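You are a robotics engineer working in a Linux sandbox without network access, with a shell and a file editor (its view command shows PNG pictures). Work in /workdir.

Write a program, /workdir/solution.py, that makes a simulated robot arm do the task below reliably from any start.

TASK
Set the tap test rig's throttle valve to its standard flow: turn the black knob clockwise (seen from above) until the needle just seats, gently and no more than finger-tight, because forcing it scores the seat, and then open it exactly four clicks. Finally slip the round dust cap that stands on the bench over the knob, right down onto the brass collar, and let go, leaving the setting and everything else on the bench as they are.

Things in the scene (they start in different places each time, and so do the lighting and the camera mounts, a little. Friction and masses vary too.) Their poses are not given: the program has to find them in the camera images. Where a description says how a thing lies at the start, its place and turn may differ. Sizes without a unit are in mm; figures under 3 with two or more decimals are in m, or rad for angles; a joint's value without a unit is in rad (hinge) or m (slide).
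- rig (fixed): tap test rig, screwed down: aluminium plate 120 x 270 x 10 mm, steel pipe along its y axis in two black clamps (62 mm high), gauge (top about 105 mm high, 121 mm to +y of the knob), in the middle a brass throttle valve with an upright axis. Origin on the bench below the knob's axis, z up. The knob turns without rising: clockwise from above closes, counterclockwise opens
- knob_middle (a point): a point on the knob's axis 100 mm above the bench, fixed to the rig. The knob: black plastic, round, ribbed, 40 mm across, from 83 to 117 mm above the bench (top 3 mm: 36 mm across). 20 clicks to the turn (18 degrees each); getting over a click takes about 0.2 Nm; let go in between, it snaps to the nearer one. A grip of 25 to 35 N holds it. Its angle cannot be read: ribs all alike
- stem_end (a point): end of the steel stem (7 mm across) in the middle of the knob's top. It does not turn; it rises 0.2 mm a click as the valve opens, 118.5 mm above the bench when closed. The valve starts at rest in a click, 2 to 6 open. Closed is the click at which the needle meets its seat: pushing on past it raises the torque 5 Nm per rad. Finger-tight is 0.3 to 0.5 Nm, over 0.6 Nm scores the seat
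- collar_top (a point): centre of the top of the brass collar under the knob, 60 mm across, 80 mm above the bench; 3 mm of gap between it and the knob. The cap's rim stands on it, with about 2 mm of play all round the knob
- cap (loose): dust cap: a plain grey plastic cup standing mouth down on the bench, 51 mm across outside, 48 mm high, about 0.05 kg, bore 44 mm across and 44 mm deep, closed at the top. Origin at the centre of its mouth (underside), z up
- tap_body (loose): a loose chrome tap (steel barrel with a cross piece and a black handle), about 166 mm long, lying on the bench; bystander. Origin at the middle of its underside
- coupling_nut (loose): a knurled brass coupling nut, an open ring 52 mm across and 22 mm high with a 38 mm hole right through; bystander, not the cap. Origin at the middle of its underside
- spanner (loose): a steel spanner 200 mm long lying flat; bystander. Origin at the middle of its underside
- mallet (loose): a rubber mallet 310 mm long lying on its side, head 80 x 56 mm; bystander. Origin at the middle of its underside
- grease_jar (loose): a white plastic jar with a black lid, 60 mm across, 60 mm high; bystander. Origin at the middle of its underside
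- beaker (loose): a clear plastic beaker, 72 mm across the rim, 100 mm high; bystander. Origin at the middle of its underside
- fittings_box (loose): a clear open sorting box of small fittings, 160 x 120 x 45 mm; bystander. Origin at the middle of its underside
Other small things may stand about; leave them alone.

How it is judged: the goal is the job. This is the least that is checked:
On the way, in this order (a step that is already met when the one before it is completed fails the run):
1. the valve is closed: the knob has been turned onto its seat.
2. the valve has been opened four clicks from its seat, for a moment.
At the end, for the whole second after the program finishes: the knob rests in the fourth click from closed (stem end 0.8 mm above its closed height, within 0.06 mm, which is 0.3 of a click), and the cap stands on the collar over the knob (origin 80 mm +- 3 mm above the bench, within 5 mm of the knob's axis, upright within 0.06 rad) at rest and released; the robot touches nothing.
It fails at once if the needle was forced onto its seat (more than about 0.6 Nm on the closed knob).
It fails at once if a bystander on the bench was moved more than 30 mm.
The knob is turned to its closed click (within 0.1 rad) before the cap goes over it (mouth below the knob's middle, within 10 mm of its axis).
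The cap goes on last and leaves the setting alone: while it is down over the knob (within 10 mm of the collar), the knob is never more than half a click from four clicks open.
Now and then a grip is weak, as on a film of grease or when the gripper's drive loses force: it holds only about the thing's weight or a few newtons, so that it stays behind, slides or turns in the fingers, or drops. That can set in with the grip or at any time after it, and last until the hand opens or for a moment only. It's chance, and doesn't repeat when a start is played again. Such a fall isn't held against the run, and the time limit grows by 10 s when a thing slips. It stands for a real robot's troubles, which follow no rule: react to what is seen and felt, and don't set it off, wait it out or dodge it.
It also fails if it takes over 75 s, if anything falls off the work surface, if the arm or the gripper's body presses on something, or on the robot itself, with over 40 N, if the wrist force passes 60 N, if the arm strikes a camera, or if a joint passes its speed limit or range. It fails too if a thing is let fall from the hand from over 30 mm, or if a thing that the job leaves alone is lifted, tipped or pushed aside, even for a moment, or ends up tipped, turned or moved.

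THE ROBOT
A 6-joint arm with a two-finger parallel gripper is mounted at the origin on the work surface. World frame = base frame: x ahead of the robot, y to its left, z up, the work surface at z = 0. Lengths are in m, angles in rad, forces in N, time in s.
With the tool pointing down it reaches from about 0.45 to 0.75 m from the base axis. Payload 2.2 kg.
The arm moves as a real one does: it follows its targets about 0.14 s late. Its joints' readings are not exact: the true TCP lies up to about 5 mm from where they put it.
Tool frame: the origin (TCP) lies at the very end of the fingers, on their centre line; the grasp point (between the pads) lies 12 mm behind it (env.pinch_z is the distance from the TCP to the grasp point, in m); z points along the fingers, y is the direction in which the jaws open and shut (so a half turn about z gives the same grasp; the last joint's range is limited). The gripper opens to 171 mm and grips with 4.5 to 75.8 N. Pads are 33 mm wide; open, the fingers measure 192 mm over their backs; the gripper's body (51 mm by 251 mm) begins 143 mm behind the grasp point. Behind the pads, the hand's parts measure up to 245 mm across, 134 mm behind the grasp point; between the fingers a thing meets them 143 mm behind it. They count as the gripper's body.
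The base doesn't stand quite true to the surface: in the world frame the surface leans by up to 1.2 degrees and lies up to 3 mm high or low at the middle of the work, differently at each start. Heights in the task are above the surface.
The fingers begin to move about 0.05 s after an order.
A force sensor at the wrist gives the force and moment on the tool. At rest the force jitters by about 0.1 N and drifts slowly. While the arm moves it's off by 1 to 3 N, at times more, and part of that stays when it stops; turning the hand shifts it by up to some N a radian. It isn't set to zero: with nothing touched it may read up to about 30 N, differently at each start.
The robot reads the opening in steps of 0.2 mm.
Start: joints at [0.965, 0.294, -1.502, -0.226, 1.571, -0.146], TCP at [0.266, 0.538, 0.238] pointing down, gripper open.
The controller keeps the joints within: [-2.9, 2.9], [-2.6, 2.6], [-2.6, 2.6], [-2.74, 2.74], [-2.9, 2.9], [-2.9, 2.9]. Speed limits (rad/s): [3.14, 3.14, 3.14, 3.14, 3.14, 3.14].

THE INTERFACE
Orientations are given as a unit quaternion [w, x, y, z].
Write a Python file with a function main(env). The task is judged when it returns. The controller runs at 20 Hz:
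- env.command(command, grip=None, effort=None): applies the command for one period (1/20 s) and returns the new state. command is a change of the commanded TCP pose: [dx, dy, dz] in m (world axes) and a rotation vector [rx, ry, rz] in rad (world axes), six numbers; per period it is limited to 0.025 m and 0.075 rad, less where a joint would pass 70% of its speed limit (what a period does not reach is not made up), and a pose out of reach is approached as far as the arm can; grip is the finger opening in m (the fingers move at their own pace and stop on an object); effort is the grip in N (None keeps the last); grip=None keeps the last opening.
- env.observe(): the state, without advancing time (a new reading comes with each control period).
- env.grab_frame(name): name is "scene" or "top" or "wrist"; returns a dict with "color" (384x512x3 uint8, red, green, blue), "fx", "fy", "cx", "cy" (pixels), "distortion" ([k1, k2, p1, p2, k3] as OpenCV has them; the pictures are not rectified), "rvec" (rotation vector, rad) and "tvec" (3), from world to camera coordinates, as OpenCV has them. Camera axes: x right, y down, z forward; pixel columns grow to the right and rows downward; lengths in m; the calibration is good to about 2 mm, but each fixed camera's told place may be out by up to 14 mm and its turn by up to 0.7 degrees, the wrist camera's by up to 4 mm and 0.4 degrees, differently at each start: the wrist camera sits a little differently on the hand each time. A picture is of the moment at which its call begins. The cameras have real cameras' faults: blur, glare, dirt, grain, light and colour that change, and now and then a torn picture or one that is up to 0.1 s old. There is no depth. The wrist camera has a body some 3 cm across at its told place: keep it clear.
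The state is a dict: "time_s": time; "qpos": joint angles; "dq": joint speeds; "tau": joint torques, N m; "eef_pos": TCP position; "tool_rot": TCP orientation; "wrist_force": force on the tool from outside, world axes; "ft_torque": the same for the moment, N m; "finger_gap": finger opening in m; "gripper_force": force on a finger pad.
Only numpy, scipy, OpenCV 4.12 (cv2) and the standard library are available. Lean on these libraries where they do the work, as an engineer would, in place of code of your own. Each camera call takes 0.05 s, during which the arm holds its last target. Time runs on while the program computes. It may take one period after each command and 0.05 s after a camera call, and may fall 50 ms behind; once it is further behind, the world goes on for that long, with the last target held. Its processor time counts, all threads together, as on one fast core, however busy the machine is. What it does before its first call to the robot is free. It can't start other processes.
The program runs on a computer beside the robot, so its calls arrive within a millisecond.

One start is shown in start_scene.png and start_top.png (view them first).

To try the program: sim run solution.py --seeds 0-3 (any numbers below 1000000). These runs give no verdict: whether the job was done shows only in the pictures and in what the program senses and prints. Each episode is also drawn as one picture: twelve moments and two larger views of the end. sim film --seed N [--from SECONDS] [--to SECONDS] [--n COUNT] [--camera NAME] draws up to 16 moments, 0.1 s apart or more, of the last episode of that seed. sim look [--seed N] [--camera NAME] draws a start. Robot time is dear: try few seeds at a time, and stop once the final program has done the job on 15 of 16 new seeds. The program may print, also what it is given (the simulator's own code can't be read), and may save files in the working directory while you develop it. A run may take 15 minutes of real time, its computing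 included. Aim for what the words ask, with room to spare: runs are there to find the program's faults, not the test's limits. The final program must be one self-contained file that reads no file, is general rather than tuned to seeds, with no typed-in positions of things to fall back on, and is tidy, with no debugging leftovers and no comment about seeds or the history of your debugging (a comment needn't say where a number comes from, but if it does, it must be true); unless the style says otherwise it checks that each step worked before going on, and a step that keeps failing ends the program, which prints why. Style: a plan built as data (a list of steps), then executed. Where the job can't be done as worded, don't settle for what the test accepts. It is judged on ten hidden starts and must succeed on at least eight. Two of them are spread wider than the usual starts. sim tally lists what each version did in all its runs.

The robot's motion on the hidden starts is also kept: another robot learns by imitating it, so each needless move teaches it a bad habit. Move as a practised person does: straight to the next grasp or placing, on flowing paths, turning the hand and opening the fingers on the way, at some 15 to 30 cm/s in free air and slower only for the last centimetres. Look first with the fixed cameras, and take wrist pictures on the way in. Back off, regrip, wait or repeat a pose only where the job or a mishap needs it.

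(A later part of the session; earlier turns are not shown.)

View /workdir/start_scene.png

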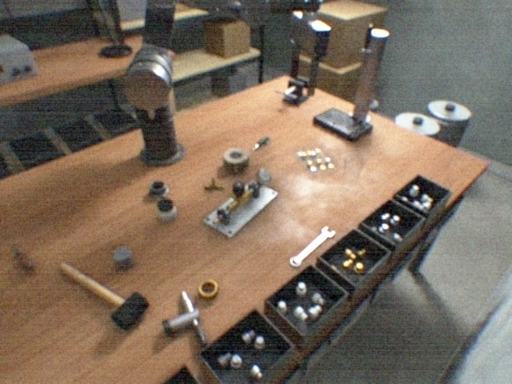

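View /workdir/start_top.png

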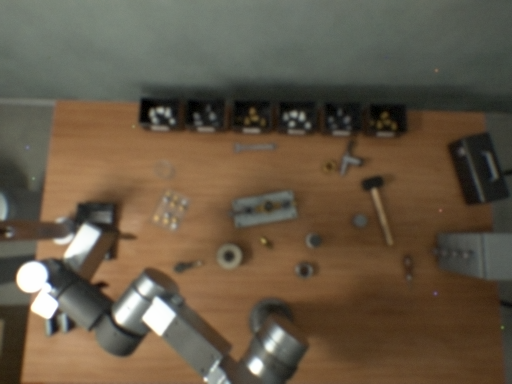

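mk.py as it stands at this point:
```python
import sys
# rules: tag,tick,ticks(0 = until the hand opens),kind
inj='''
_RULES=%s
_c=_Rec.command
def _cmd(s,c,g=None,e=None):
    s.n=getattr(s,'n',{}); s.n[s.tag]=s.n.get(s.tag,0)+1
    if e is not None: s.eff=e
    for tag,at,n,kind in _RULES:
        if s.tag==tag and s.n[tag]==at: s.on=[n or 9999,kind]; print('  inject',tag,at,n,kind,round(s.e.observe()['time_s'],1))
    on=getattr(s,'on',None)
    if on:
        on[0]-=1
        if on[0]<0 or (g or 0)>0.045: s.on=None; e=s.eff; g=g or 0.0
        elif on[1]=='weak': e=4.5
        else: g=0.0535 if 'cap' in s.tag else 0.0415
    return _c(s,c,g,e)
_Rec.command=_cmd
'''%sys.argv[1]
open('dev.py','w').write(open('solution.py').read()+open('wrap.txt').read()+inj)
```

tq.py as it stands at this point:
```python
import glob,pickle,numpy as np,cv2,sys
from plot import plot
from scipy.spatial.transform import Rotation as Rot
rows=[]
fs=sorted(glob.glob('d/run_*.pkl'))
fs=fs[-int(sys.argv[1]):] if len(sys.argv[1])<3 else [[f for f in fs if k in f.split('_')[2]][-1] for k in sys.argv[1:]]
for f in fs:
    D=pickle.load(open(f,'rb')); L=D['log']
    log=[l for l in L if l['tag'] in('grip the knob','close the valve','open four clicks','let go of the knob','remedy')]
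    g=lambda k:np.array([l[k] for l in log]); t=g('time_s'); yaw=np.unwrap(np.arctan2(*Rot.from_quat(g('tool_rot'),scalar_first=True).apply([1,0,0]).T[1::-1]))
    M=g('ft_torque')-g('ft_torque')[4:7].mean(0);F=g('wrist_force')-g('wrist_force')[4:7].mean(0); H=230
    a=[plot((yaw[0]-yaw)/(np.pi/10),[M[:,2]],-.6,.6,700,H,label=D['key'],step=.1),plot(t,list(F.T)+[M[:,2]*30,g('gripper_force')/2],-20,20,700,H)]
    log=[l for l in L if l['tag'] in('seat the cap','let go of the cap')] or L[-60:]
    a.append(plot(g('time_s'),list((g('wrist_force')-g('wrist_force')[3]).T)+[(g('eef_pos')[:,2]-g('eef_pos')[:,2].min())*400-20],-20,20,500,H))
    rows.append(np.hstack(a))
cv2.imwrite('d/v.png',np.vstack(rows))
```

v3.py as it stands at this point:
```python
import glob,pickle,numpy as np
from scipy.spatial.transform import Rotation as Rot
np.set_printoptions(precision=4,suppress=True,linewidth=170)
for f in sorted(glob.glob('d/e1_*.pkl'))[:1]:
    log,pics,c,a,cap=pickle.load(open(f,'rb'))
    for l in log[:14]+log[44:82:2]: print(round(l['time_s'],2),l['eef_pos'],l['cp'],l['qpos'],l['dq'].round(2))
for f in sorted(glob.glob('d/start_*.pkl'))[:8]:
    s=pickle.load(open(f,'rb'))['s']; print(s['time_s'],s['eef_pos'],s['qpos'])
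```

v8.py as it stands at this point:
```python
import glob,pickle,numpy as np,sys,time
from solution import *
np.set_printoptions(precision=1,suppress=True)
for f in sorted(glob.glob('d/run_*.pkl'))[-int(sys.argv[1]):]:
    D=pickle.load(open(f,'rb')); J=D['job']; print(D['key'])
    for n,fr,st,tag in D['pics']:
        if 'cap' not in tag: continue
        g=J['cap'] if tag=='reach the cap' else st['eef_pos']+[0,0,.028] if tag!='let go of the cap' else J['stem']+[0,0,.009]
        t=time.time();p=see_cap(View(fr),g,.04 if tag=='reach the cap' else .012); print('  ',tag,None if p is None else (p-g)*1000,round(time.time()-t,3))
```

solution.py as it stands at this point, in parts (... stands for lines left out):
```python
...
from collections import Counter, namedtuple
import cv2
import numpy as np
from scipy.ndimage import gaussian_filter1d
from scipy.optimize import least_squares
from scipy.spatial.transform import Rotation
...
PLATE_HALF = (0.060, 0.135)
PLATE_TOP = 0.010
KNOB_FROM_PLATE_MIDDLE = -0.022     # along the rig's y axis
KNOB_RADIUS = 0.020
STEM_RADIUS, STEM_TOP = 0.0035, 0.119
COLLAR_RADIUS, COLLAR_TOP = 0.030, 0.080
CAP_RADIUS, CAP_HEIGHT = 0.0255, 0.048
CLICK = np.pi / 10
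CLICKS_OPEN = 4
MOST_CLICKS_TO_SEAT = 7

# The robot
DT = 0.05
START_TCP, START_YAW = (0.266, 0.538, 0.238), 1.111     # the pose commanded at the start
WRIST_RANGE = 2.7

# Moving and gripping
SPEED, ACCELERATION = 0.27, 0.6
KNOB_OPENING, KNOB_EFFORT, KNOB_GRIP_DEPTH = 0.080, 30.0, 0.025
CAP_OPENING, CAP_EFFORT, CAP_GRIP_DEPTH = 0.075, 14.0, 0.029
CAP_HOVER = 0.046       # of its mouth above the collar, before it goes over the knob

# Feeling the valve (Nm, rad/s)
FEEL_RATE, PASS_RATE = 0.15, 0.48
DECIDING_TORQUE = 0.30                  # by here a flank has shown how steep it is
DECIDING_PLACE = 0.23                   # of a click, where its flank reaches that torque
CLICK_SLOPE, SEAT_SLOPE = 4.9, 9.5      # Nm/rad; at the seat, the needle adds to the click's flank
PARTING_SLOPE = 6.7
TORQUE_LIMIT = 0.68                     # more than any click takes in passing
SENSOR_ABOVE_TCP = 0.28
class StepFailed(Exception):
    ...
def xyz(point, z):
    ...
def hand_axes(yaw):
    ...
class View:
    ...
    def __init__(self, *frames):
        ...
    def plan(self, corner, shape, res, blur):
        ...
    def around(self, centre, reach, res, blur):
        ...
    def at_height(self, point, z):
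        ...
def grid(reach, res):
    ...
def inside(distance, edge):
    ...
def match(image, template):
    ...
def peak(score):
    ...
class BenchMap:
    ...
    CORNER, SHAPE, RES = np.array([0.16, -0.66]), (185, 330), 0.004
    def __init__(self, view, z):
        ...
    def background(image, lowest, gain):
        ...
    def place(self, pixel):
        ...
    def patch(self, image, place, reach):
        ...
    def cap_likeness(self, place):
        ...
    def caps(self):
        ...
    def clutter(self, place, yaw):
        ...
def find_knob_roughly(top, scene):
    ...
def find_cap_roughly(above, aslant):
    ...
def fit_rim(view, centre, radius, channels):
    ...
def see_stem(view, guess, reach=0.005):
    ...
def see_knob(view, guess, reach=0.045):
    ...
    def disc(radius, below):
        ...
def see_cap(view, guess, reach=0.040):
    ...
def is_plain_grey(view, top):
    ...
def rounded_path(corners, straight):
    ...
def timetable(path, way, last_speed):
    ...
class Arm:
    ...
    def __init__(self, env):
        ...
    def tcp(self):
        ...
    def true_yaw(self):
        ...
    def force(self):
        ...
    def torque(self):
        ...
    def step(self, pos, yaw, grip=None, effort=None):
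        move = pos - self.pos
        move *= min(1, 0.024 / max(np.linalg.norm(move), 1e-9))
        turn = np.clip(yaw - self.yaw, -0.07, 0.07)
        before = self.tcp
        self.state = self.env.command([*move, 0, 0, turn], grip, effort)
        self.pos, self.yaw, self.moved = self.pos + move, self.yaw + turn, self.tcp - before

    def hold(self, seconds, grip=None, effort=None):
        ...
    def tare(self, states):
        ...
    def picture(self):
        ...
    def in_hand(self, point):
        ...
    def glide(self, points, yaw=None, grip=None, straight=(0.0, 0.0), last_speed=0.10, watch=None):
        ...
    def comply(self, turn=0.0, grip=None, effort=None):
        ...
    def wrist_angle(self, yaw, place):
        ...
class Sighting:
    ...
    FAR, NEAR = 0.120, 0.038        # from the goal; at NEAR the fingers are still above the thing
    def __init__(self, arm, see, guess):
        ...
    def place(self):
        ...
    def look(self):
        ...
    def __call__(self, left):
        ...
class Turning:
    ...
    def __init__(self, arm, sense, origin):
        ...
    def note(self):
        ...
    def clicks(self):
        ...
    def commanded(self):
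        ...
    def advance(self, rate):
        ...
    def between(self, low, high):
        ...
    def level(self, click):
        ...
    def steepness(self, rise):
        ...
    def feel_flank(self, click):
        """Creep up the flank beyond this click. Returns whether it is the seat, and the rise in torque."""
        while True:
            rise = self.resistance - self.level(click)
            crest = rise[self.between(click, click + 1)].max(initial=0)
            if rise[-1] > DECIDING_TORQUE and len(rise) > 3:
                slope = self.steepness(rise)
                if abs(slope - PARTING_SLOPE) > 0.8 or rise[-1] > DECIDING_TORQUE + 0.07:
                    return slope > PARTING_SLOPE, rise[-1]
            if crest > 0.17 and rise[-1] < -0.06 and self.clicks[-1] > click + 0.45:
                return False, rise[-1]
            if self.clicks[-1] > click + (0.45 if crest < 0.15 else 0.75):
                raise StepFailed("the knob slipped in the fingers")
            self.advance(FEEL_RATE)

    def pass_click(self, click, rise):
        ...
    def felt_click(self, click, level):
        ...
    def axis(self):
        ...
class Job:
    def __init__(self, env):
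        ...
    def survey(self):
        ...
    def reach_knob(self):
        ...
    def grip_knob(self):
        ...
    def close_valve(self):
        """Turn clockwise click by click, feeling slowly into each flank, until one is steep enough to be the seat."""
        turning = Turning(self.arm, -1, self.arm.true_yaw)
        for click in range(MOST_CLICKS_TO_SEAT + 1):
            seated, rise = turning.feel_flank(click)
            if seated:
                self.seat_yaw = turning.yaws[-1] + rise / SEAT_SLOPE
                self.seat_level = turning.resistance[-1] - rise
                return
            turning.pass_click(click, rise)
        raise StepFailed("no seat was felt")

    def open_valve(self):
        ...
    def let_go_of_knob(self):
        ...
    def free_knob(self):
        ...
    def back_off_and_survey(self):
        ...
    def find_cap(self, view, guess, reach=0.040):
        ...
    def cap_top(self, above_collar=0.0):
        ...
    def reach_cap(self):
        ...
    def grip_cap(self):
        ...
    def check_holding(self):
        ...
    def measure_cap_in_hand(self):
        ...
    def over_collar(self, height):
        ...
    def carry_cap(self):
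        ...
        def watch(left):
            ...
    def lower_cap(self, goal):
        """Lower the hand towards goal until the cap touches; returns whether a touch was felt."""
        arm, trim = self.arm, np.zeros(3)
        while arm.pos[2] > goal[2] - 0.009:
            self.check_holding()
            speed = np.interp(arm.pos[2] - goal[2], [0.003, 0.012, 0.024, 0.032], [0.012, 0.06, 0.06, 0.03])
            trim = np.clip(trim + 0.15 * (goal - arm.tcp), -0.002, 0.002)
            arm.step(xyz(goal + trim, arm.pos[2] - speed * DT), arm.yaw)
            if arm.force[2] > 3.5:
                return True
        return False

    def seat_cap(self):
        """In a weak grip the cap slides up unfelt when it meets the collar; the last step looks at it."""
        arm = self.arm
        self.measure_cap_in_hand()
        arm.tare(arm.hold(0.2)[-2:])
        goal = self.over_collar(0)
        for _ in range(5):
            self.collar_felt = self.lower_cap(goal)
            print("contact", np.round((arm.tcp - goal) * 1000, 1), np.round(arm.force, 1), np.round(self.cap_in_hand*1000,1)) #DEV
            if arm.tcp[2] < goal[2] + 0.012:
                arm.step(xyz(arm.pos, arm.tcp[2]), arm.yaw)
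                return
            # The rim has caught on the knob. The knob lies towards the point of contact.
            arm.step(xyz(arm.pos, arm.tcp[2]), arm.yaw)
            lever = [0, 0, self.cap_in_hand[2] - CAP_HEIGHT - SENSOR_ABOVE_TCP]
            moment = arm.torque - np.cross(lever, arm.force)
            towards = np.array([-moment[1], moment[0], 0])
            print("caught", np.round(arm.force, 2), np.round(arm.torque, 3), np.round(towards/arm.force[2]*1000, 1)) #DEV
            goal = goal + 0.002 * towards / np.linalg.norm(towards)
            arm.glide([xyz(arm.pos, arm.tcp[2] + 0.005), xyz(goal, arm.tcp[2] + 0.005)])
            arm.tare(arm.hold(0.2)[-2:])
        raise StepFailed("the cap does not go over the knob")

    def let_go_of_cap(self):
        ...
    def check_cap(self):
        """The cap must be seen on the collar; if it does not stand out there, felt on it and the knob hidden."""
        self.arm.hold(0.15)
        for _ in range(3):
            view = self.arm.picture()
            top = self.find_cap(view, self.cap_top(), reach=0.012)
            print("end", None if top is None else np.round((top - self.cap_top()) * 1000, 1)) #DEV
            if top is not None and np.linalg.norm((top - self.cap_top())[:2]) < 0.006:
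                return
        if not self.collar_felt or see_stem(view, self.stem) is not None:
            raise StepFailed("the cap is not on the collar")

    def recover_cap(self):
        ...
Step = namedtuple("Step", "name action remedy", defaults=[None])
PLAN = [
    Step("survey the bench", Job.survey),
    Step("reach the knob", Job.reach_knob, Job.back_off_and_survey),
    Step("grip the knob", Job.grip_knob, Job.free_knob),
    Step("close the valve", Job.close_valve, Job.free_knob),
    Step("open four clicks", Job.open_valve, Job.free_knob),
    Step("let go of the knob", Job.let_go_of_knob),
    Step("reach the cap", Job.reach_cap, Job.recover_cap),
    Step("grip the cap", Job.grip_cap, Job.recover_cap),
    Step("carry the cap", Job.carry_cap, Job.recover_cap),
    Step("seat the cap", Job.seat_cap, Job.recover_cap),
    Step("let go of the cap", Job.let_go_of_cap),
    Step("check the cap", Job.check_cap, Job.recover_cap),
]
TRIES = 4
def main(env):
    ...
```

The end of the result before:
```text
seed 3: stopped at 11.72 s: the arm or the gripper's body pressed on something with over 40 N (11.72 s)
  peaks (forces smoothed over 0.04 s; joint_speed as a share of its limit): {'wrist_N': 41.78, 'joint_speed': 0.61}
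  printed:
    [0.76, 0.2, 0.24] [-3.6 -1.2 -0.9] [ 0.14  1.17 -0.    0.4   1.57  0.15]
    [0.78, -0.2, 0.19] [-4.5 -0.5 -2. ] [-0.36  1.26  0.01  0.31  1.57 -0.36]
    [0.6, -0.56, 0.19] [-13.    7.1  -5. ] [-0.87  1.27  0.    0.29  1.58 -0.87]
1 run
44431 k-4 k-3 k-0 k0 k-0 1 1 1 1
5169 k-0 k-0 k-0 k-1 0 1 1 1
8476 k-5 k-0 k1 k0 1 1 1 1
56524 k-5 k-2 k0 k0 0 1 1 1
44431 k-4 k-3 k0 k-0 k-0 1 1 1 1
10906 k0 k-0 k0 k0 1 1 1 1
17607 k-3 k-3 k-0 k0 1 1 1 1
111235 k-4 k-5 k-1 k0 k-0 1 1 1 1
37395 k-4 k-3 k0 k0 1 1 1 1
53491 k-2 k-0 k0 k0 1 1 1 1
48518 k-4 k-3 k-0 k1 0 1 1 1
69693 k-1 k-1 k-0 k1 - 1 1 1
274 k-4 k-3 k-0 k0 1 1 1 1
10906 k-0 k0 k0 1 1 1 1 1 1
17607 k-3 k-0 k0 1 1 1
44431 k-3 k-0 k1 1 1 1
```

```bash
cd /workdir; cp pics/$(ls -t pics | grep _3.png | head -1) d/f.png
```

View /workdir/d/f.png

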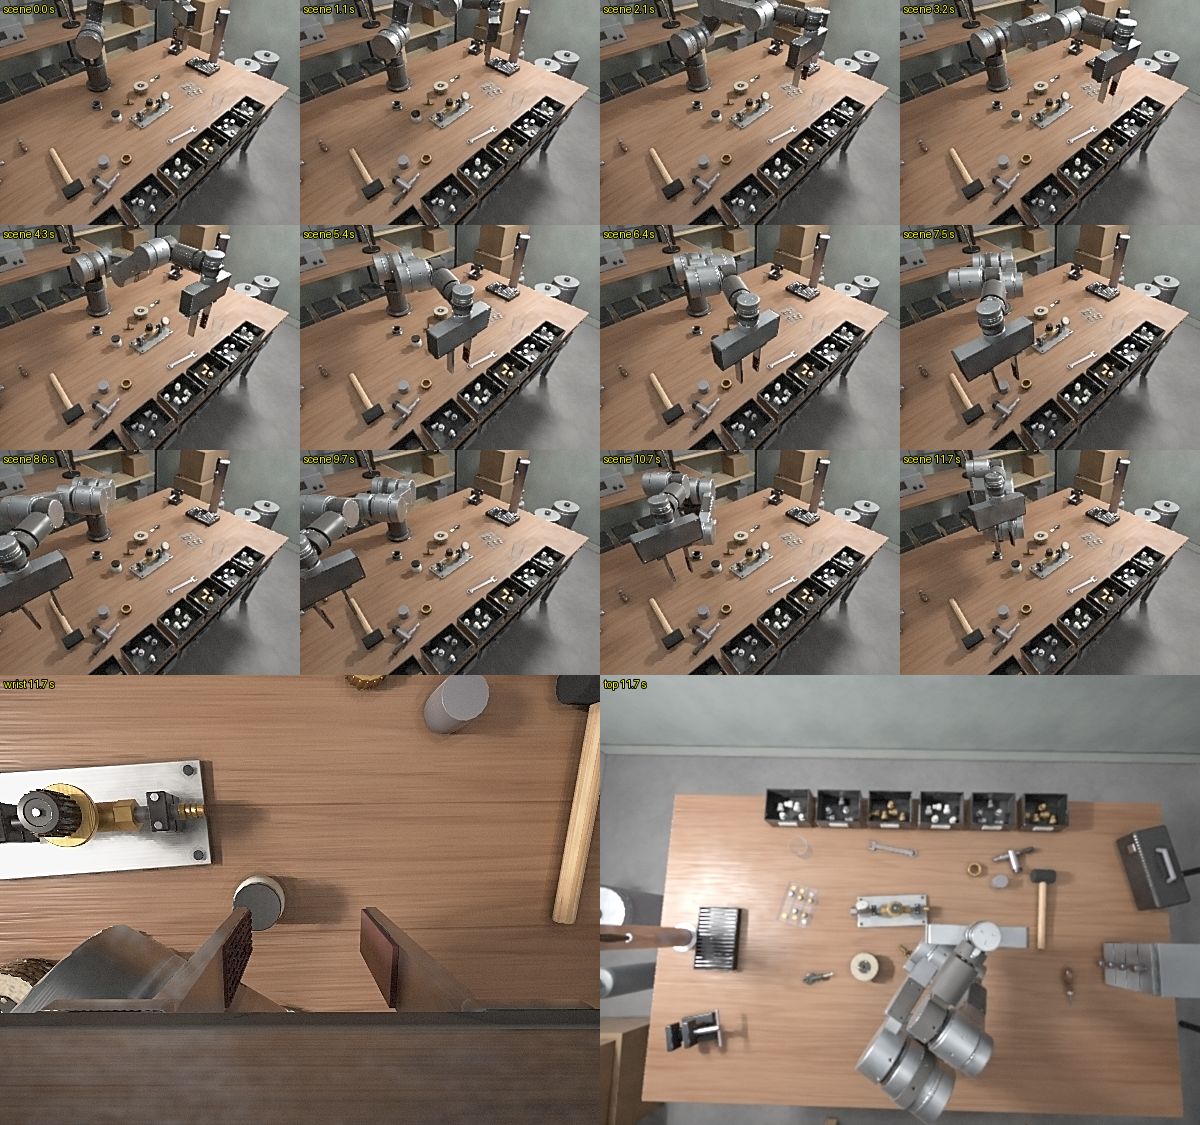

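```bash
cd /workdir; python3 - <<'E'
s=open('solution.py').read()
def rep(a,b):
    global s
    assert s.count(a)==1,a; s=s.replace(a,b)
rep('''        move = pos - self.pos
''','''        reach = np.interp(pos[2], *REACH)
        move = xyz(pos * min(1, reach / np.hypot(*pos[:2])), pos[2]) - self.pos
''')
rep("WRIST_RANGE = 2.7\n","WRIST_RANGE = 2.7\nREACH = (0.15, 0.30), (0.79, 0.725)     # heights and radii short of full stretch, where the elbow could flip\n")
rep("[0.003, 0.012, 0.024, 0.032]","[0.005, 0.014, 0.024, 0.032]")
open('solution.py','w').write(s)
E
cat > v14.py <<'E'
import glob,pickle,numpy as np,sys
from solution import *
np.set_printoptions(precision=2,suppress=True)
Ds=[pickle.load(open(f,'rb')) for f in sorted(glob.glob('d/start_*.pkl'))] if len(sys.argv)<2 else [{n:[p[1] for p in D['pics'] if p[0]==n] for n in('top','scene')} for D in (pickle.load(open(f,'rb')) for f in sorted(glob.glob('d/run_*.pkl'))[-int(sys.argv[1]):])]
for d in Ds:
    t,s=View(*d['top']),View(*d['scene']); k,ks=find_knob_roughly(t,s); A,B=BenchMap(t,.048),BenchMap(s,.048); c,cs=find_cap_roughly(A,B)
    a,b=A.caps(),B.caps(); near=lambda p:np.linalg.norm(p-c)<.045
    f=lambda L,n:max([(round(float(l),2),tuple(p.round(2).tolist())) for l,p in L if near(p)==n],default=None)
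    print(k,round(ks,2),c,round(cs,2),'top',f(a,True)[0],f(a,False),'scene',(f(b,True) or [None])[0],f(b,False))
E
python3 v14.py
```

```text
[0.49 0.05] 1.62 [ 0.6  -0.34] 1.17 top 0.77 (0.62, (0.73, 0.15)) scene 0.8 (0.6, (0.47, 0.22))
[0.55 0.24] 1.73 [ 0.44 -0.09] 1.29 top 0.9 (0.51, (0.8, 0.11)) scene 0.79 (0.53, (0.58, 0.3))
[0.48 0.08] 1.63 [ 0.53 -0.12] 1.28 top 0.89 (0.44, (0.68, -0.34)) scene 0.78 (0.56, (0.49, 0.18))
[0.6  0.17] 1.49 [ 0.39 -0.25] 1.33 top 0.91 (0.49, (0.38, -0.08)) scene 0.84 (0.67, (0.54, 0.36))
[0.58 0.08] 1.48 [ 0.46 -0.17] 1.11 top 0.86 (0.56, (0.73, 0.17)) scene 0.5 (0.44, (0.58, 0.24))
[0.57 0.16] 1.57 [ 0.6  -0.24] 1.27 top 0.86 (0.44, (0.74, 0.15)) scene 0.82 (0.7, (0.57, 0.35))
[0.45 0.05] 1.58 [ 0.49 -0.27] 1.25 top 0.83 (0.41, (0.48, 0.44)) scene 0.82 (0.56, (0.41, 0.22))
[0.47 0.15] 1.62 [ 0.52 -0.28] 1.27 top 0.86 (0.65, (0.71, 0.14)) scene 0.82 (0.45, (0.44, 0.33))
[0.6  0.25] 1.45 [ 0.63 -0.2 ] 1.27 top 0.87 (0.55, (0.73, 0.05)) scene 0.79 (0.36, (0.47, 0.44))
[0.53 0.11] 1.64 [ 0.68 -0.12] 1.21 top 0.83 (0.5, (0.56, 0.44)) scene 0.76 (0.47, (0.46, 0.27))
[0.56 0.1 ] 1.57 [ 0.46 -0.22] 1.25 top 0.91 (0.57, (0.73, 0.07)) scene 0.69 (0.77, (0.59, 0.28))
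[0.58 0.19] 1.41 [ 0.51 -0.22] 1.22 top 0.86 (0.55, (0.37, -0.11)) scene 0.73 (0.51, (0.61, 0.33))
[ 0.52 -0.03] 1.55 [ 0.53 -0.32] 1.27 top 0.85 (0.49, (0.5, -0.11)) scene 0.85 (0.47, (0.5, 0.11))
[0.66 0.18] 1.49 [ 0.5  -0.18] 1.29 top 0.93 (0.3, (0.61, 0.1)) scene 0.72 (0.71, (0.66, 0.33))
[0.62 0.  ] 1.56 [ 0.57 -0.33] 1.24 top 0.83 (0.54, (0.72, 0.14)) scene 0.81 (0.55, (0.56, 0.16))
[0.51 0.24] 1.6 [ 0.45 -0.22] 1.33 top 0.9 (0.39, (0.68, -0.36)) scene 0.87 (0.49, (0.42, 0.47))
[0.62 0.1 ] 1.47 [ 0.43 -0.3 ] 1.29 top 0.91 (0.6, (0.44, 0.44)) scene 0.75 (0.38, (0.4, 0.47))
[0.64 0.12] 1.57 [ 0.55 -0.13] 1.27 top 0.91 (0.53, (0.42, 0.46)) scene 0.71 (0.33, (0.63, 0.28))
[ 0.43 -0.  ] 1.47 [ 0.43 -0.23] 1.32 top 0.89 (0.49, (0.85, 0.51)) scene 0.87 (0.39, (0.5, 0.1))
[0.45 0.25] 1.59 [ 0.45 -0.18] 1.25 top 0.92 (0.46, (0.72, 0.15)) scene 0.67 (0.51, (0.44, 0.41))
[0.56 0.18] 1.5 [ 0.56 -0.17] 1.23 top 0.86 (0.57, (0.7, 0.17)) scene 0.74 (0.51, (0.58, 0.35))
[0.64 0.22] 1.6 [ 0.48 -0.28] 1.32 top 0.9 (0.43, (0.6, 0.22)) scene 0.83 (0.65, (0.62, 0.38))
[0.47 0.1 ] 1.31 [ 0.69 -0.16] 1.18 top 0.86 (0.55, (0.71, 0.12)) scene 0.64 (0.31, (0.52, 0.22))
[0.53 0.01] 1.6 [ 0.46 -0.33] 1.25 top 0.89 (0.47, (0.71, 0.12)) scene 0.71 (0.69, (0.51, 0.18))
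```

```bash
cd /workdir; python3 - <<'E'
s=open('solution.py').read()
s=''.join(l for l in s.splitlines(True) if '#DEV' not in l)
def rep(a,b):
    global s
    assert s.count(a)==1,a; s=s.replace(a,b)
rep('''Returns whether it is the seat, and the rise in torque."""''','''Returns its slope and the rise in torque."""''')
rep("return slope > PARTING_SLOPE, rise[-1]","return slope, rise[-1]")
rep("return False, rise[-1]","return 0.0, rise[-1]")
rep('''            seated, rise = turning.feel_flank(click)
            if seated:
''','''            slope, rise = turning.feel_flank(click)
            if slope > PARTING_SLOPE:
                print(f"Seated after {click} clicks, at {rise:.2f} Nm rising {slope:.1f} Nm/rad.")
''')
rep('''            if top is not None and np.linalg.norm((top - self.cap_top())[:2]) < 0.006:
                return
''','''            off = np.inf if top is None else np.linalg.norm((top - self.cap_top())[:2])
            if off < 0.006:
                print(f"The cap is seen {1000 * off:.1f} mm from the knob's axis.")
                return
''')
rep('''            if arm.tcp[2] < goal[2] + 0.012:
                arm.step(xyz(arm.pos, arm.tcp[2]), arm.yaw)
                return
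            # The rim has caught on the knob. The knob lies towards the point of contact.
            arm.step(xyz(arm.pos, arm.tcp[2]), arm.yaw)
''','''            arm.step(xyz(arm.pos, arm.tcp[2]), arm.yaw)
            if arm.tcp[2] < goal[2] + 0.012:
                return
            # The rim has caught on the knob. The way to go is towards the point of contact.
''')
open('solution.py','w').write(s)
E
r(){ python3 mk.py "$2"; sim run dev.py --seeds $1 | grep -v drawn; }
r 5 "[('close the valve',48,5,'weak'),('carry the cap',2,12,'open')]"
r 9 "[('close the valve',15,3,'open'),('carry the cap',12,5,'open')]"
r 3 "[('close the valve',46,0,'weak'),('carry the cap',24,5,'open')]"
python3 tq.py 3; sed -n '/^# ------.* the steps/,$p' solution.py
```

View /workdir/d/v.png

```text
seed 5: ran (24.83 s, 0.13 s of it while the program computed)
  peaks (forces smoothed over 0.04 s; joint_speed as a share of its limit): {'wrist_N': 15.19, 'joint_speed': 0.34}
  printed:
      inject close the valve 48 5 weak 7.1
    Seated after 2 clicks, at 0.32 Nm rising 9.7 Nm/rad.
      inject carry the cap 2 12 open 14.0
    14.8 s, carry the cap: the cap is not in the fingers
    The cap is seen 1.5 mm from the knob's axis.
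    Done: the valve is four clicks open and the cap is on the collar.
    key 10906 camerr [ 4.5 -2.   0. ] stem [0.583  0.0914 0.1176] cap [ 0.465 -0.174  0.04 ]
1 run
seed 9: ran (32.02 s, 0.12 s of it while the program computed)
  peaks (forces smoothed over 0.04 s; joint_speed as a share of its limit): {'wrist_N': 15.82, 'joint_speed': 0.25}
  printed:
      inject close the valve 15 3 open 5.3
    6.9 s, close the valve: the knob slipped in the fingers
    Seated after 4 clicks, at 0.38 Nm rising 9.9 Nm/rad.
      inject carry the cap 12 5 open 20.1
    20.5 s, carry the cap: the cap is not in the fingers
    The cap is seen 0.6 mm from the knob's axis.
    Done: the valve is four clicks open and the cap is on the collar.
    key 53491 camerr [ 2.9 -2.4  0. ] stem [0.5145 0.107  0.1212] cap [ 0.682 -0.089  0.046]
1 run
seed 3: ran (62.73 s, 0.12 s of it while the program computed)
  peaks (forces smoothed over 0.04 s; joint_speed as a share of its limit): {'wrist_N': 56.84, 'joint_speed': 0.46}
  printed:
      inject close the valve 46 0 weak 6.9
    8.9 s, close the valve: the knob slipped in the fingers
    Seated after 0 clicks, at 0.35 Nm rising 9.1 Nm/rad.
      inject carry the cap 24 5 open 18.5
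    18.9 s, carry the cap: the cap is not in the fingers
    29.3 s, seat the cap: the cap does not go over the knob
    39.9 s, seat the cap: the cap does not go over the knob
    50.6 s, seat the cap: the cap does not go over the knob
    61.4 s, seat the cap: the cap does not go over the knob
    Stopped: 'seat the cap' failed 4 times.
    key 44431 camerr [ 1.  -0.6  0. ] stem [0.4825 0.0703 0.1169] cap [ 0.392 -0.111  0.063]
1 run
# ---------------------------------------------------------------- the steps

class Job:
    def __init__(self, env):
        self.env, self.arm = env, Arm(env)
        self.stem = None                    # the end of the knob's stem
        self.camera_error = np.zeros(3)     # of the wrist camera, in the hand's axes
        self.seat_yaw, self.seat_level = None, 0.0
        self.bench = None                   # a map of the bench about the cap
        self.cap = None                     # the middle of the cap's top
        self.cap_in_hand = None
        self.collar_felt = False

    def survey(self):
        frames = [[self.env.grab_frame(name) for name in ("top", "scene")] for _ in range(3)]
        top, scene = (View(*series) for series in zip(*frames))
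        knob, score = find_knob_roughly(top, scene)
        if score < 0.9:
            raise StepFailed("the fixed cameras do not show the rig")
        self.stem = xyz(knob, STEM_TOP)
        self.bench = BenchMap(top, CAP_HEIGHT)
        cap, score = find_cap_roughly(self.bench, BenchMap(scene, CAP_HEIGHT))
        if score < 0.7:
            raise StepFailed("the fixed cameras do not show the cap")
        self.cap = xyz(cap, CAP_HEIGHT)

    def reach_knob(self):
        """The jaws go across the arm's reach, the way in which the arm gives most."""
        sighting = Sighting(self.arm, see_knob, self.stem)
        self.arm.glide([xyz(self.stem, START_TCP[2]), self.stem - [0, 0, KNOB_GRIP_DEPTH]],
                       np.arctan2(self.stem[1], self.stem[0]), KNOB_OPENING, straight=(0, 0.07), watch=sighting)
        self.stem = sighting.place

    def grip_knob(self):
        arm = self.arm
        arm.tare(arm.hold(0.35, grip=2 * KNOB_RADIUS + 0.013)[-3:])
        for opening in (0.011, 0.008, 0.005, 0.003, 0.001, -0.002):
            arm.comply(grip=2 * KNOB_RADIUS + opening, effort=KNOB_EFFORT)
        for _ in range(4):
            arm.comply(grip=0.0)
        if abs(arm.state["finger_gap"] - 2 * KNOB_RADIUS) > 0.004:
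            raise StepFailed("the fingers did not close on the knob")

    def close_valve(self):
        """Turn clockwise click by click, feeling slowly into each flank, until one is steep enough to be the seat."""
        turning = Turning(self.arm, -1, self.arm.true_yaw)
        for click in range(MOST_CLICKS_TO_SEAT + 1):
            slope, rise = turning.feel_flank(click)
            if slope > PARTING_SLOPE:
                print(f"Seated after {click} clicks, at {rise:.2f} Nm rising {slope:.1f} Nm/rad.")
                self.seat_yaw = turning.yaws[-1] + rise / SEAT_SLOPE
                self.seat_level = turning.resistance[-1] - rise
                return
            turning.pass_click(click, rise)
        raise StepFailed("no seat was felt")

    def open_valve(self):
        """Turn back four clicks from the seat, feeling each one go by."""
        arm = self.arm
        turning = Turning(arm, +1, self.seat_yaw)
        turning.rate = PASS_RATE
        for click in range(CLICKS_OPEN):
            while turning.clicks[-1] < click + 0.9:
                turning.advance(np.clip((CLICKS_OPEN + 0.03 - turning.commanded) * CLICK / (2 * DT), 0.03, PASS_RATE))
            if not turning.felt_click(click, turning.level(click) if click else -self.seat_level):
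                raise StepFailed("the knob slipped in the fingers")
        axis, in_hand = turning.axis()
        self.stem = xyz(axis, self.stem[2])
        stem = see_stem(arm.picture(), self.stem, reach=0.008)
        if stem is not None:
            self.camera_error = xyz(arm.in_hand(stem) - in_hand, 0)

    def let_go_of_knob(self):
        self.arm.hold(0.2, grip=CAP_OPENING)
        if self.arm.state["finger_gap"] < 2 * KNOB_RADIUS + 0.003:
            raise StepFailed("the fingers did not open")

    def free_knob(self):
        """After a slip: let the knob settle in a click, with room left to turn it shut."""
        arm = self.arm
        arm.step(arm.pos, arm.true_yaw, grip=2 * KNOB_RADIUS + 0.013)
        arm.hold(0.1)
        unwind = arm.state["qpos"][5] + MOST_CLICKS_TO_SEAT * CLICK - WRIST_RANGE
        for _ in range(int(max(unwind, 0) / 0.06)):
            arm.step(arm.pos, arm.yaw + 0.06)
        return "grip the knob"

    def back_off_and_survey(self):
        """The knob is not where it seemed to be: get out of the top camera's way and look again."""
        self.arm.glide([xyz(self.arm.pos, START_TCP[2]), START_TCP], START_YAW, last_speed=SPEED)
        return "survey the bench"

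    def find_cap(self, view, guess, reach=0.040):
        """see_cap, corrected for the wrist camera's error, and only at about the guess's height."""
        error = hand_axes(self.arm.true_yaw) @ self.camera_error
        top = see_cap(view, guess + error, reach)
        return top - error if top is not None and abs(top[2] - guess[2]) < 0.022 else None

    def cap_top(self, above_collar=0.0):
        """Where the cap's top is with its mouth this far above the collar."""
        return self.stem + [0, 0, COLLAR_TOP - STEM_TOP + above_collar + CAP_HEIGHT]

    def reach_cap(self):
        arm = self.arm
        goal = self.cap - [0, 0, CAP_GRIP_DEPTH]
        if np.linalg.norm((goal - arm.pos)[:2]) < 0.010:
            points, yaw = [goal], arm.yaw
        else:
            yaws = [yaw for yaw in arm.yaw + np.arange(-16, 17) * 0.1
                    if all(abs(arm.wrist_angle(yaw, place)) < WRIST_RANGE for place in (self.cap, self.stem))]
            yaw = min(yaws, key=lambda y: self.bench.clutter(self.cap[:2], y) + 0.08 * abs(y - arm.yaw))
            clear = max(self.stem[2], self.cap[2]) + 0.05
            rise = [xyz(arm.pos, clear)] if arm.pos[2] < clear else []
            points = [*rise, xyz(goal, clear), goal]
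        sighting = Sighting(arm, self.find_cap, self.cap)
        arm.glide(points, yaw, CAP_OPENING, straight=(KNOB_GRIP_DEPTH + 0.005, 0.07), watch=sighting)
        self.cap = sighting.place

    def grip_cap(self):
        arm = self.arm
        arm.hold(0.15, grip=2 * CAP_RADIUS + 0.010)
        arm.hold(0.30, grip=0.0, effort=CAP_EFFORT)
        self.cap_in_hand = xyz([0, 0], arm.in_hand(self.cap)[2])
        self.check_holding()

    def check_holding(self):
        if abs(self.arm.state["finger_gap"] - 2 * CAP_RADIUS) > 0.005:
            raise StepFailed("the cap is not in the fingers")

    def measure_cap_in_hand(self):
        """Returns how far it has slid down since the last look. The jaws centre it across themselves."""
        arm = self.arm
        view = arm.picture()
        top = self.find_cap(view, arm.tcp + hand_axes(arm.true_yaw) @ self.cap_in_hand, reach=0.012)
        if top is None:
            return 0.0
        before, self.cap_in_hand = self.cap_in_hand, arm.in_hand(top) * [1, 0, 1]
        return before[2] - self.cap_in_hand[2]

    def over_collar(self, height):
        """The TCP's place with the cap's mouth this far above the collar."""
        return self.cap_top(height) - hand_axes(self.arm.yaw) @ self.cap_in_hand

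    def carry_cap(self):
        arm = self.arm
        start, goal = arm.pos, self.over_collar(CAP_HOVER)
        clear = max(goal[2], start[2]) + 0.035
        looks = ["lifted", "arriving"]

        def watch(left):
            self.check_holding()
            if looks[:1] == ["lifted"] and arm.tcp[2] > start[2] + 0.020:
                looks.pop(0)
                if self.measure_cap_in_hand() > 0.006:
                    raise StepFailed("the cap slides in the fingers")
            elif looks and left < 0.07:
                looks.clear()
                self.measure_cap_in_hand()
            return np.zeros(3) if looks else self.over_collar(CAP_HOVER) - goal

        arm.glide([xyz(start, clear), xyz(goal, clear), goal], straight=(0.07, 0.003), last_speed=0.15, watch=watch)

    def lower_cap(self, goal):
        """Lower the hand towards goal until the cap touches; returns whether a touch was felt."""
        arm, trim = self.arm, np.zeros(3)
        while arm.pos[2] > goal[2] - 0.009:
            self.check_holding()
            speed = np.interp(arm.pos[2] - goal[2], [0.005, 0.014, 0.024, 0.032], [0.012, 0.06, 0.06, 0.03])
            trim = np.clip(trim + 0.15 * (goal - arm.tcp), -0.002, 0.002)
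            arm.step(xyz(goal + trim, arm.pos[2] - speed * DT), arm.yaw)
            if arm.force[2] > 3.5:
                return True
        return False

    def seat_cap(self):
        """In a weak grip the cap slides up unfelt when it meets the collar; the last step looks at it."""
        arm = self.arm
        self.measure_cap_in_hand()
        arm.tare(arm.hold(0.2)[-2:])
        goal = self.over_collar(0)
        for _ in range(5):
            self.collar_felt = self.lower_cap(goal)
            arm.step(xyz(arm.pos, arm.tcp[2]), arm.yaw)
            if arm.tcp[2] < goal[2] + 0.012:
                return
            # The rim has caught on the knob. The way to go is towards the point of contact.
            lever = [0, 0, self.cap_in_hand[2] - CAP_HEIGHT - SENSOR_ABOVE_TCP]
            moment = arm.torque - np.cross(lever, arm.force)
            towards = np.array([-moment[1], moment[0], 0])
            goal = goal + 0.002 * towards / np.linalg.norm(towards)
            arm.glide([xyz(arm.pos, arm.tcp[2] + 0.005), xyz(goal, arm.tcp[2] + 0.005)])
            arm.tare(arm.hold(0.2)[-2:])
        raise StepFailed("the cap does not go over the knob")

    def let_go_of_cap(self):
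        arm = self.arm
        arm.hold(0.2, grip=CAP_OPENING)
        if arm.state["finger_gap"] < 2 * CAP_RADIUS + 0.003:
            raise StepFailed("the fingers did not open")
        arm.glide([xyz(arm.pos, self.cap_top()[2] + 0.045)], last_speed=SPEED)

    def check_cap(self):
        """The cap must be seen on the collar; if it does not stand out there, felt on it and the knob hidden."""
        self.arm.hold(0.15)
        for _ in range(3):
            view = self.arm.picture()
            top = self.find_cap(view, self.cap_top(), reach=0.012)
            off = np.inf if top is None else np.linalg.norm((top - self.cap_top())[:2])
            if off < 0.006:
                print(f"The cap is seen {1000 * off:.1f} mm from the knob's axis.")
                return
        if not self.collar_felt or see_stem(view, self.stem) is not None:
            raise StepFailed("the cap is not on the collar")

    def recover_cap(self):
        """Put the cap back if it is still held, or else look for where it has come to stand."""
        arm = self.arm
        self.collar_felt = False
        if abs(arm.state["finger_gap"] - 2 * CAP_RADIUS) < 0.005:
            down = self.cap - hand_axes(arm.yaw) @ self.cap_in_hand
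            over = [xyz(arm.pos, 0.19), xyz(down, 0.19)] if np.linalg.norm((down - arm.pos)[:2]) > 0.03 else []
            arm.glide([*over, down + [0, 0, 0.002]], straight=(0.03, 0.07), last_speed=0.06)
            arm.hold(0.1)
        arm.hold(0.4, grip=CAP_OPENING + 0.015)
        here = arm.pos
        for lookout in (None, xyz(here, 0.26), xyz(self.cap, 0.26), xyz(self.stem, 0.26)):
            if lookout is not None:
                arm.glide([lookout], grip=0.16, last_speed=SPEED)
                arm.hold(0.2)
            view = arm.picture()
            if self.find_cap(view, self.cap_top(), reach=0.008) is not None:
                arm.glide([xyz(arm.pos, max(arm.pos[2], self.cap_top()[2] + 0.03) + 0.001)])
                return "check the cap"
            guesses = [self.cap, self.cap_top(STEM_TOP - COLLAR_TOP)]
            if lookout is not None:
                self.bench = BenchMap(view, CAP_HEIGHT)
                guesses += [xyz(place, CAP_HEIGHT) for likeness, place in self.bench.caps() if likeness > 0.45]
            for guess in guesses:
                top = self.find_cap(view, guess, reach=0.020)
                if top is not None and is_plain_grey(view, top):
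                    self.cap = top
                    return "reach the cap"
        raise StepFailed("the cap is nowhere to be seen standing mouth down")


# After a failed step its remedy runs, and the plan goes on at the step the remedy names, or else repeats the step.
Step = namedtuple("Step", "name action remedy", defaults=[None])

PLAN = [
    Step("survey the bench", Job.survey),
    Step("reach the knob", Job.reach_knob, Job.back_off_and_survey),
    Step("grip the knob", Job.grip_knob, Job.free_knob),
    Step("close the valve", Job.close_valve, Job.free_knob),
    Step("open four clicks", Job.open_valve, Job.free_knob),
    Step("let go of the knob", Job.let_go_of_knob),
    Step("reach the cap", Job.reach_cap, Job.recover_cap),
    Step("grip the cap", Job.grip_cap, Job.recover_cap),
    Step("carry the cap", Job.carry_cap, Job.recover_cap),
    Step("seat the cap", Job.seat_cap, Job.recover_cap),
    Step("let go of the cap", Job.let_go_of_cap),
    Step("check the cap", Job.check_cap, Job.recover_cap),
]
TRIES = 4


def main(env):
    job, failures, index = Job(env), Counter(), 0
    names = [step.name for step in PLAN]
    try:
        while index < len(PLAN):
            step = PLAN[index]
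            try:
                step.action(job)
                index += 1
            except StepFailed as reason:
                print(f"{env.observe()['time_s']:.1f} s, {step.name}: {reason}")
                failures[step.name] += 1
                if failures[step.name] == TRIES:
                    raise StepFailed(f"'{step.name}' failed {TRIES} times") from reason
                if step.remedy:
                    index = names.index(step.remedy(job))
    except StepFailed as reason:
        print(f"Stopped: {reason}.")
    else:
        print("Done: the valve is four clicks open and the cap is on the collar.")
```

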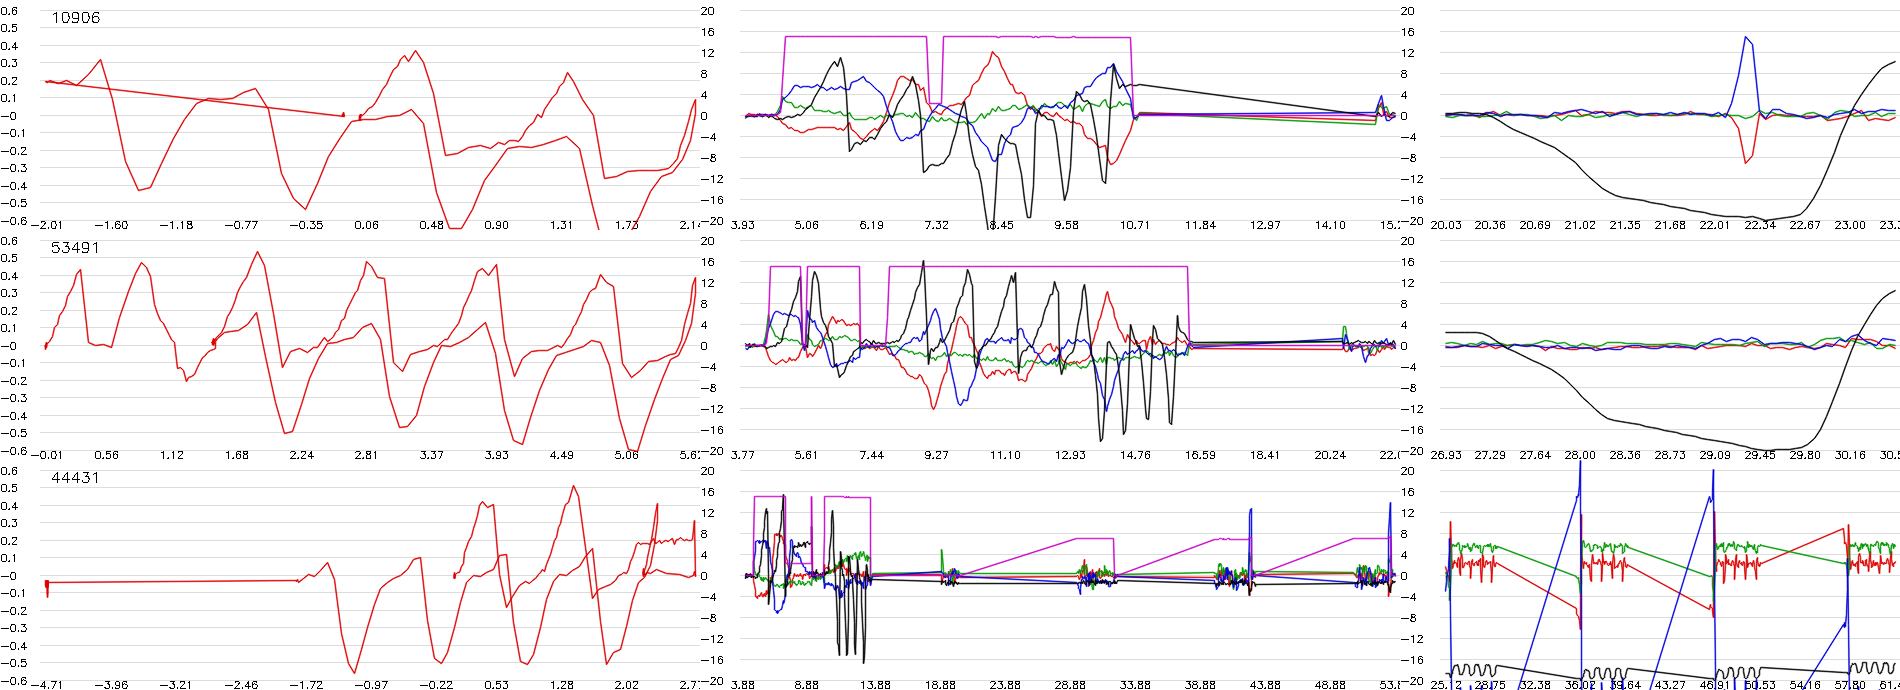

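```bash
cd /workdir; cat > v15.py <<'E'
import glob,pickle,numpy as np,cv2
from solution import *
fs=sorted(glob.glob('d/run_*.pkl'))
D=pickle.load(open(fs[-1],'rb')); P=[p for p in D['pics'] if p[2]['time_s']>18.5][:8]
ims=[p[1]['color'][...,::-1].copy() for p in P]
for im,p in zip(ims,P): cv2.putText(im,'%s %.1f'%(p[3],p[2]['time_s']),(5,370),0,.6,(255,255,255))
cv2.imwrite('d/v.png',np.vstack([np.hstack(ims[:4]),np.hstack(ims[4:])]))
D=pickle.load(open(fs[-2],'rb'))
for n,fr,st,tag in D['pics']:
    if tag in('carry the cap','seat the cap'):
        g=st['eef_pos']+[0,0,.028];p=see_cap(View(fr),g,.012); print(tag,st['time_s'],None if p is None else np.round((p-g)*1000,1))
print([(round(l['eef_pos'][2],4),round(l['wrist_force'][2],1)) for l in D['log'] if l['tag']=='seat the cap'][-8:],D['job']['stem'])
E
python3 v15.py
```

View /workdir/d/v.png

```text
carry the cap 19.925 [ 0.7 -3.2 -0.6]
carry the cap 24.925 [ 0.1 -3.1 -2. ]
carry the cap 26.075 [-0.5 -3.  -4.6]
seat the cap 26.825 None
[(np.float64(0.1027), np.float64(-6.5)), (np.float64(0.1022), np.float64(-6.3)), (np.float64(0.1016), np.float64(-6.7)), (np.float64(0.1009), np.float64(-6.4)), (np.float64(0.1002), np.float64(-6.4)), (np.float64(0.0995), np.float64(-6.8)), (np.float64(0.0989), np.float64(-6.1)), (np.float64(0.0983), np.float64(-6.5))] [0.51451618 0.10702389 0.12123815]
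```

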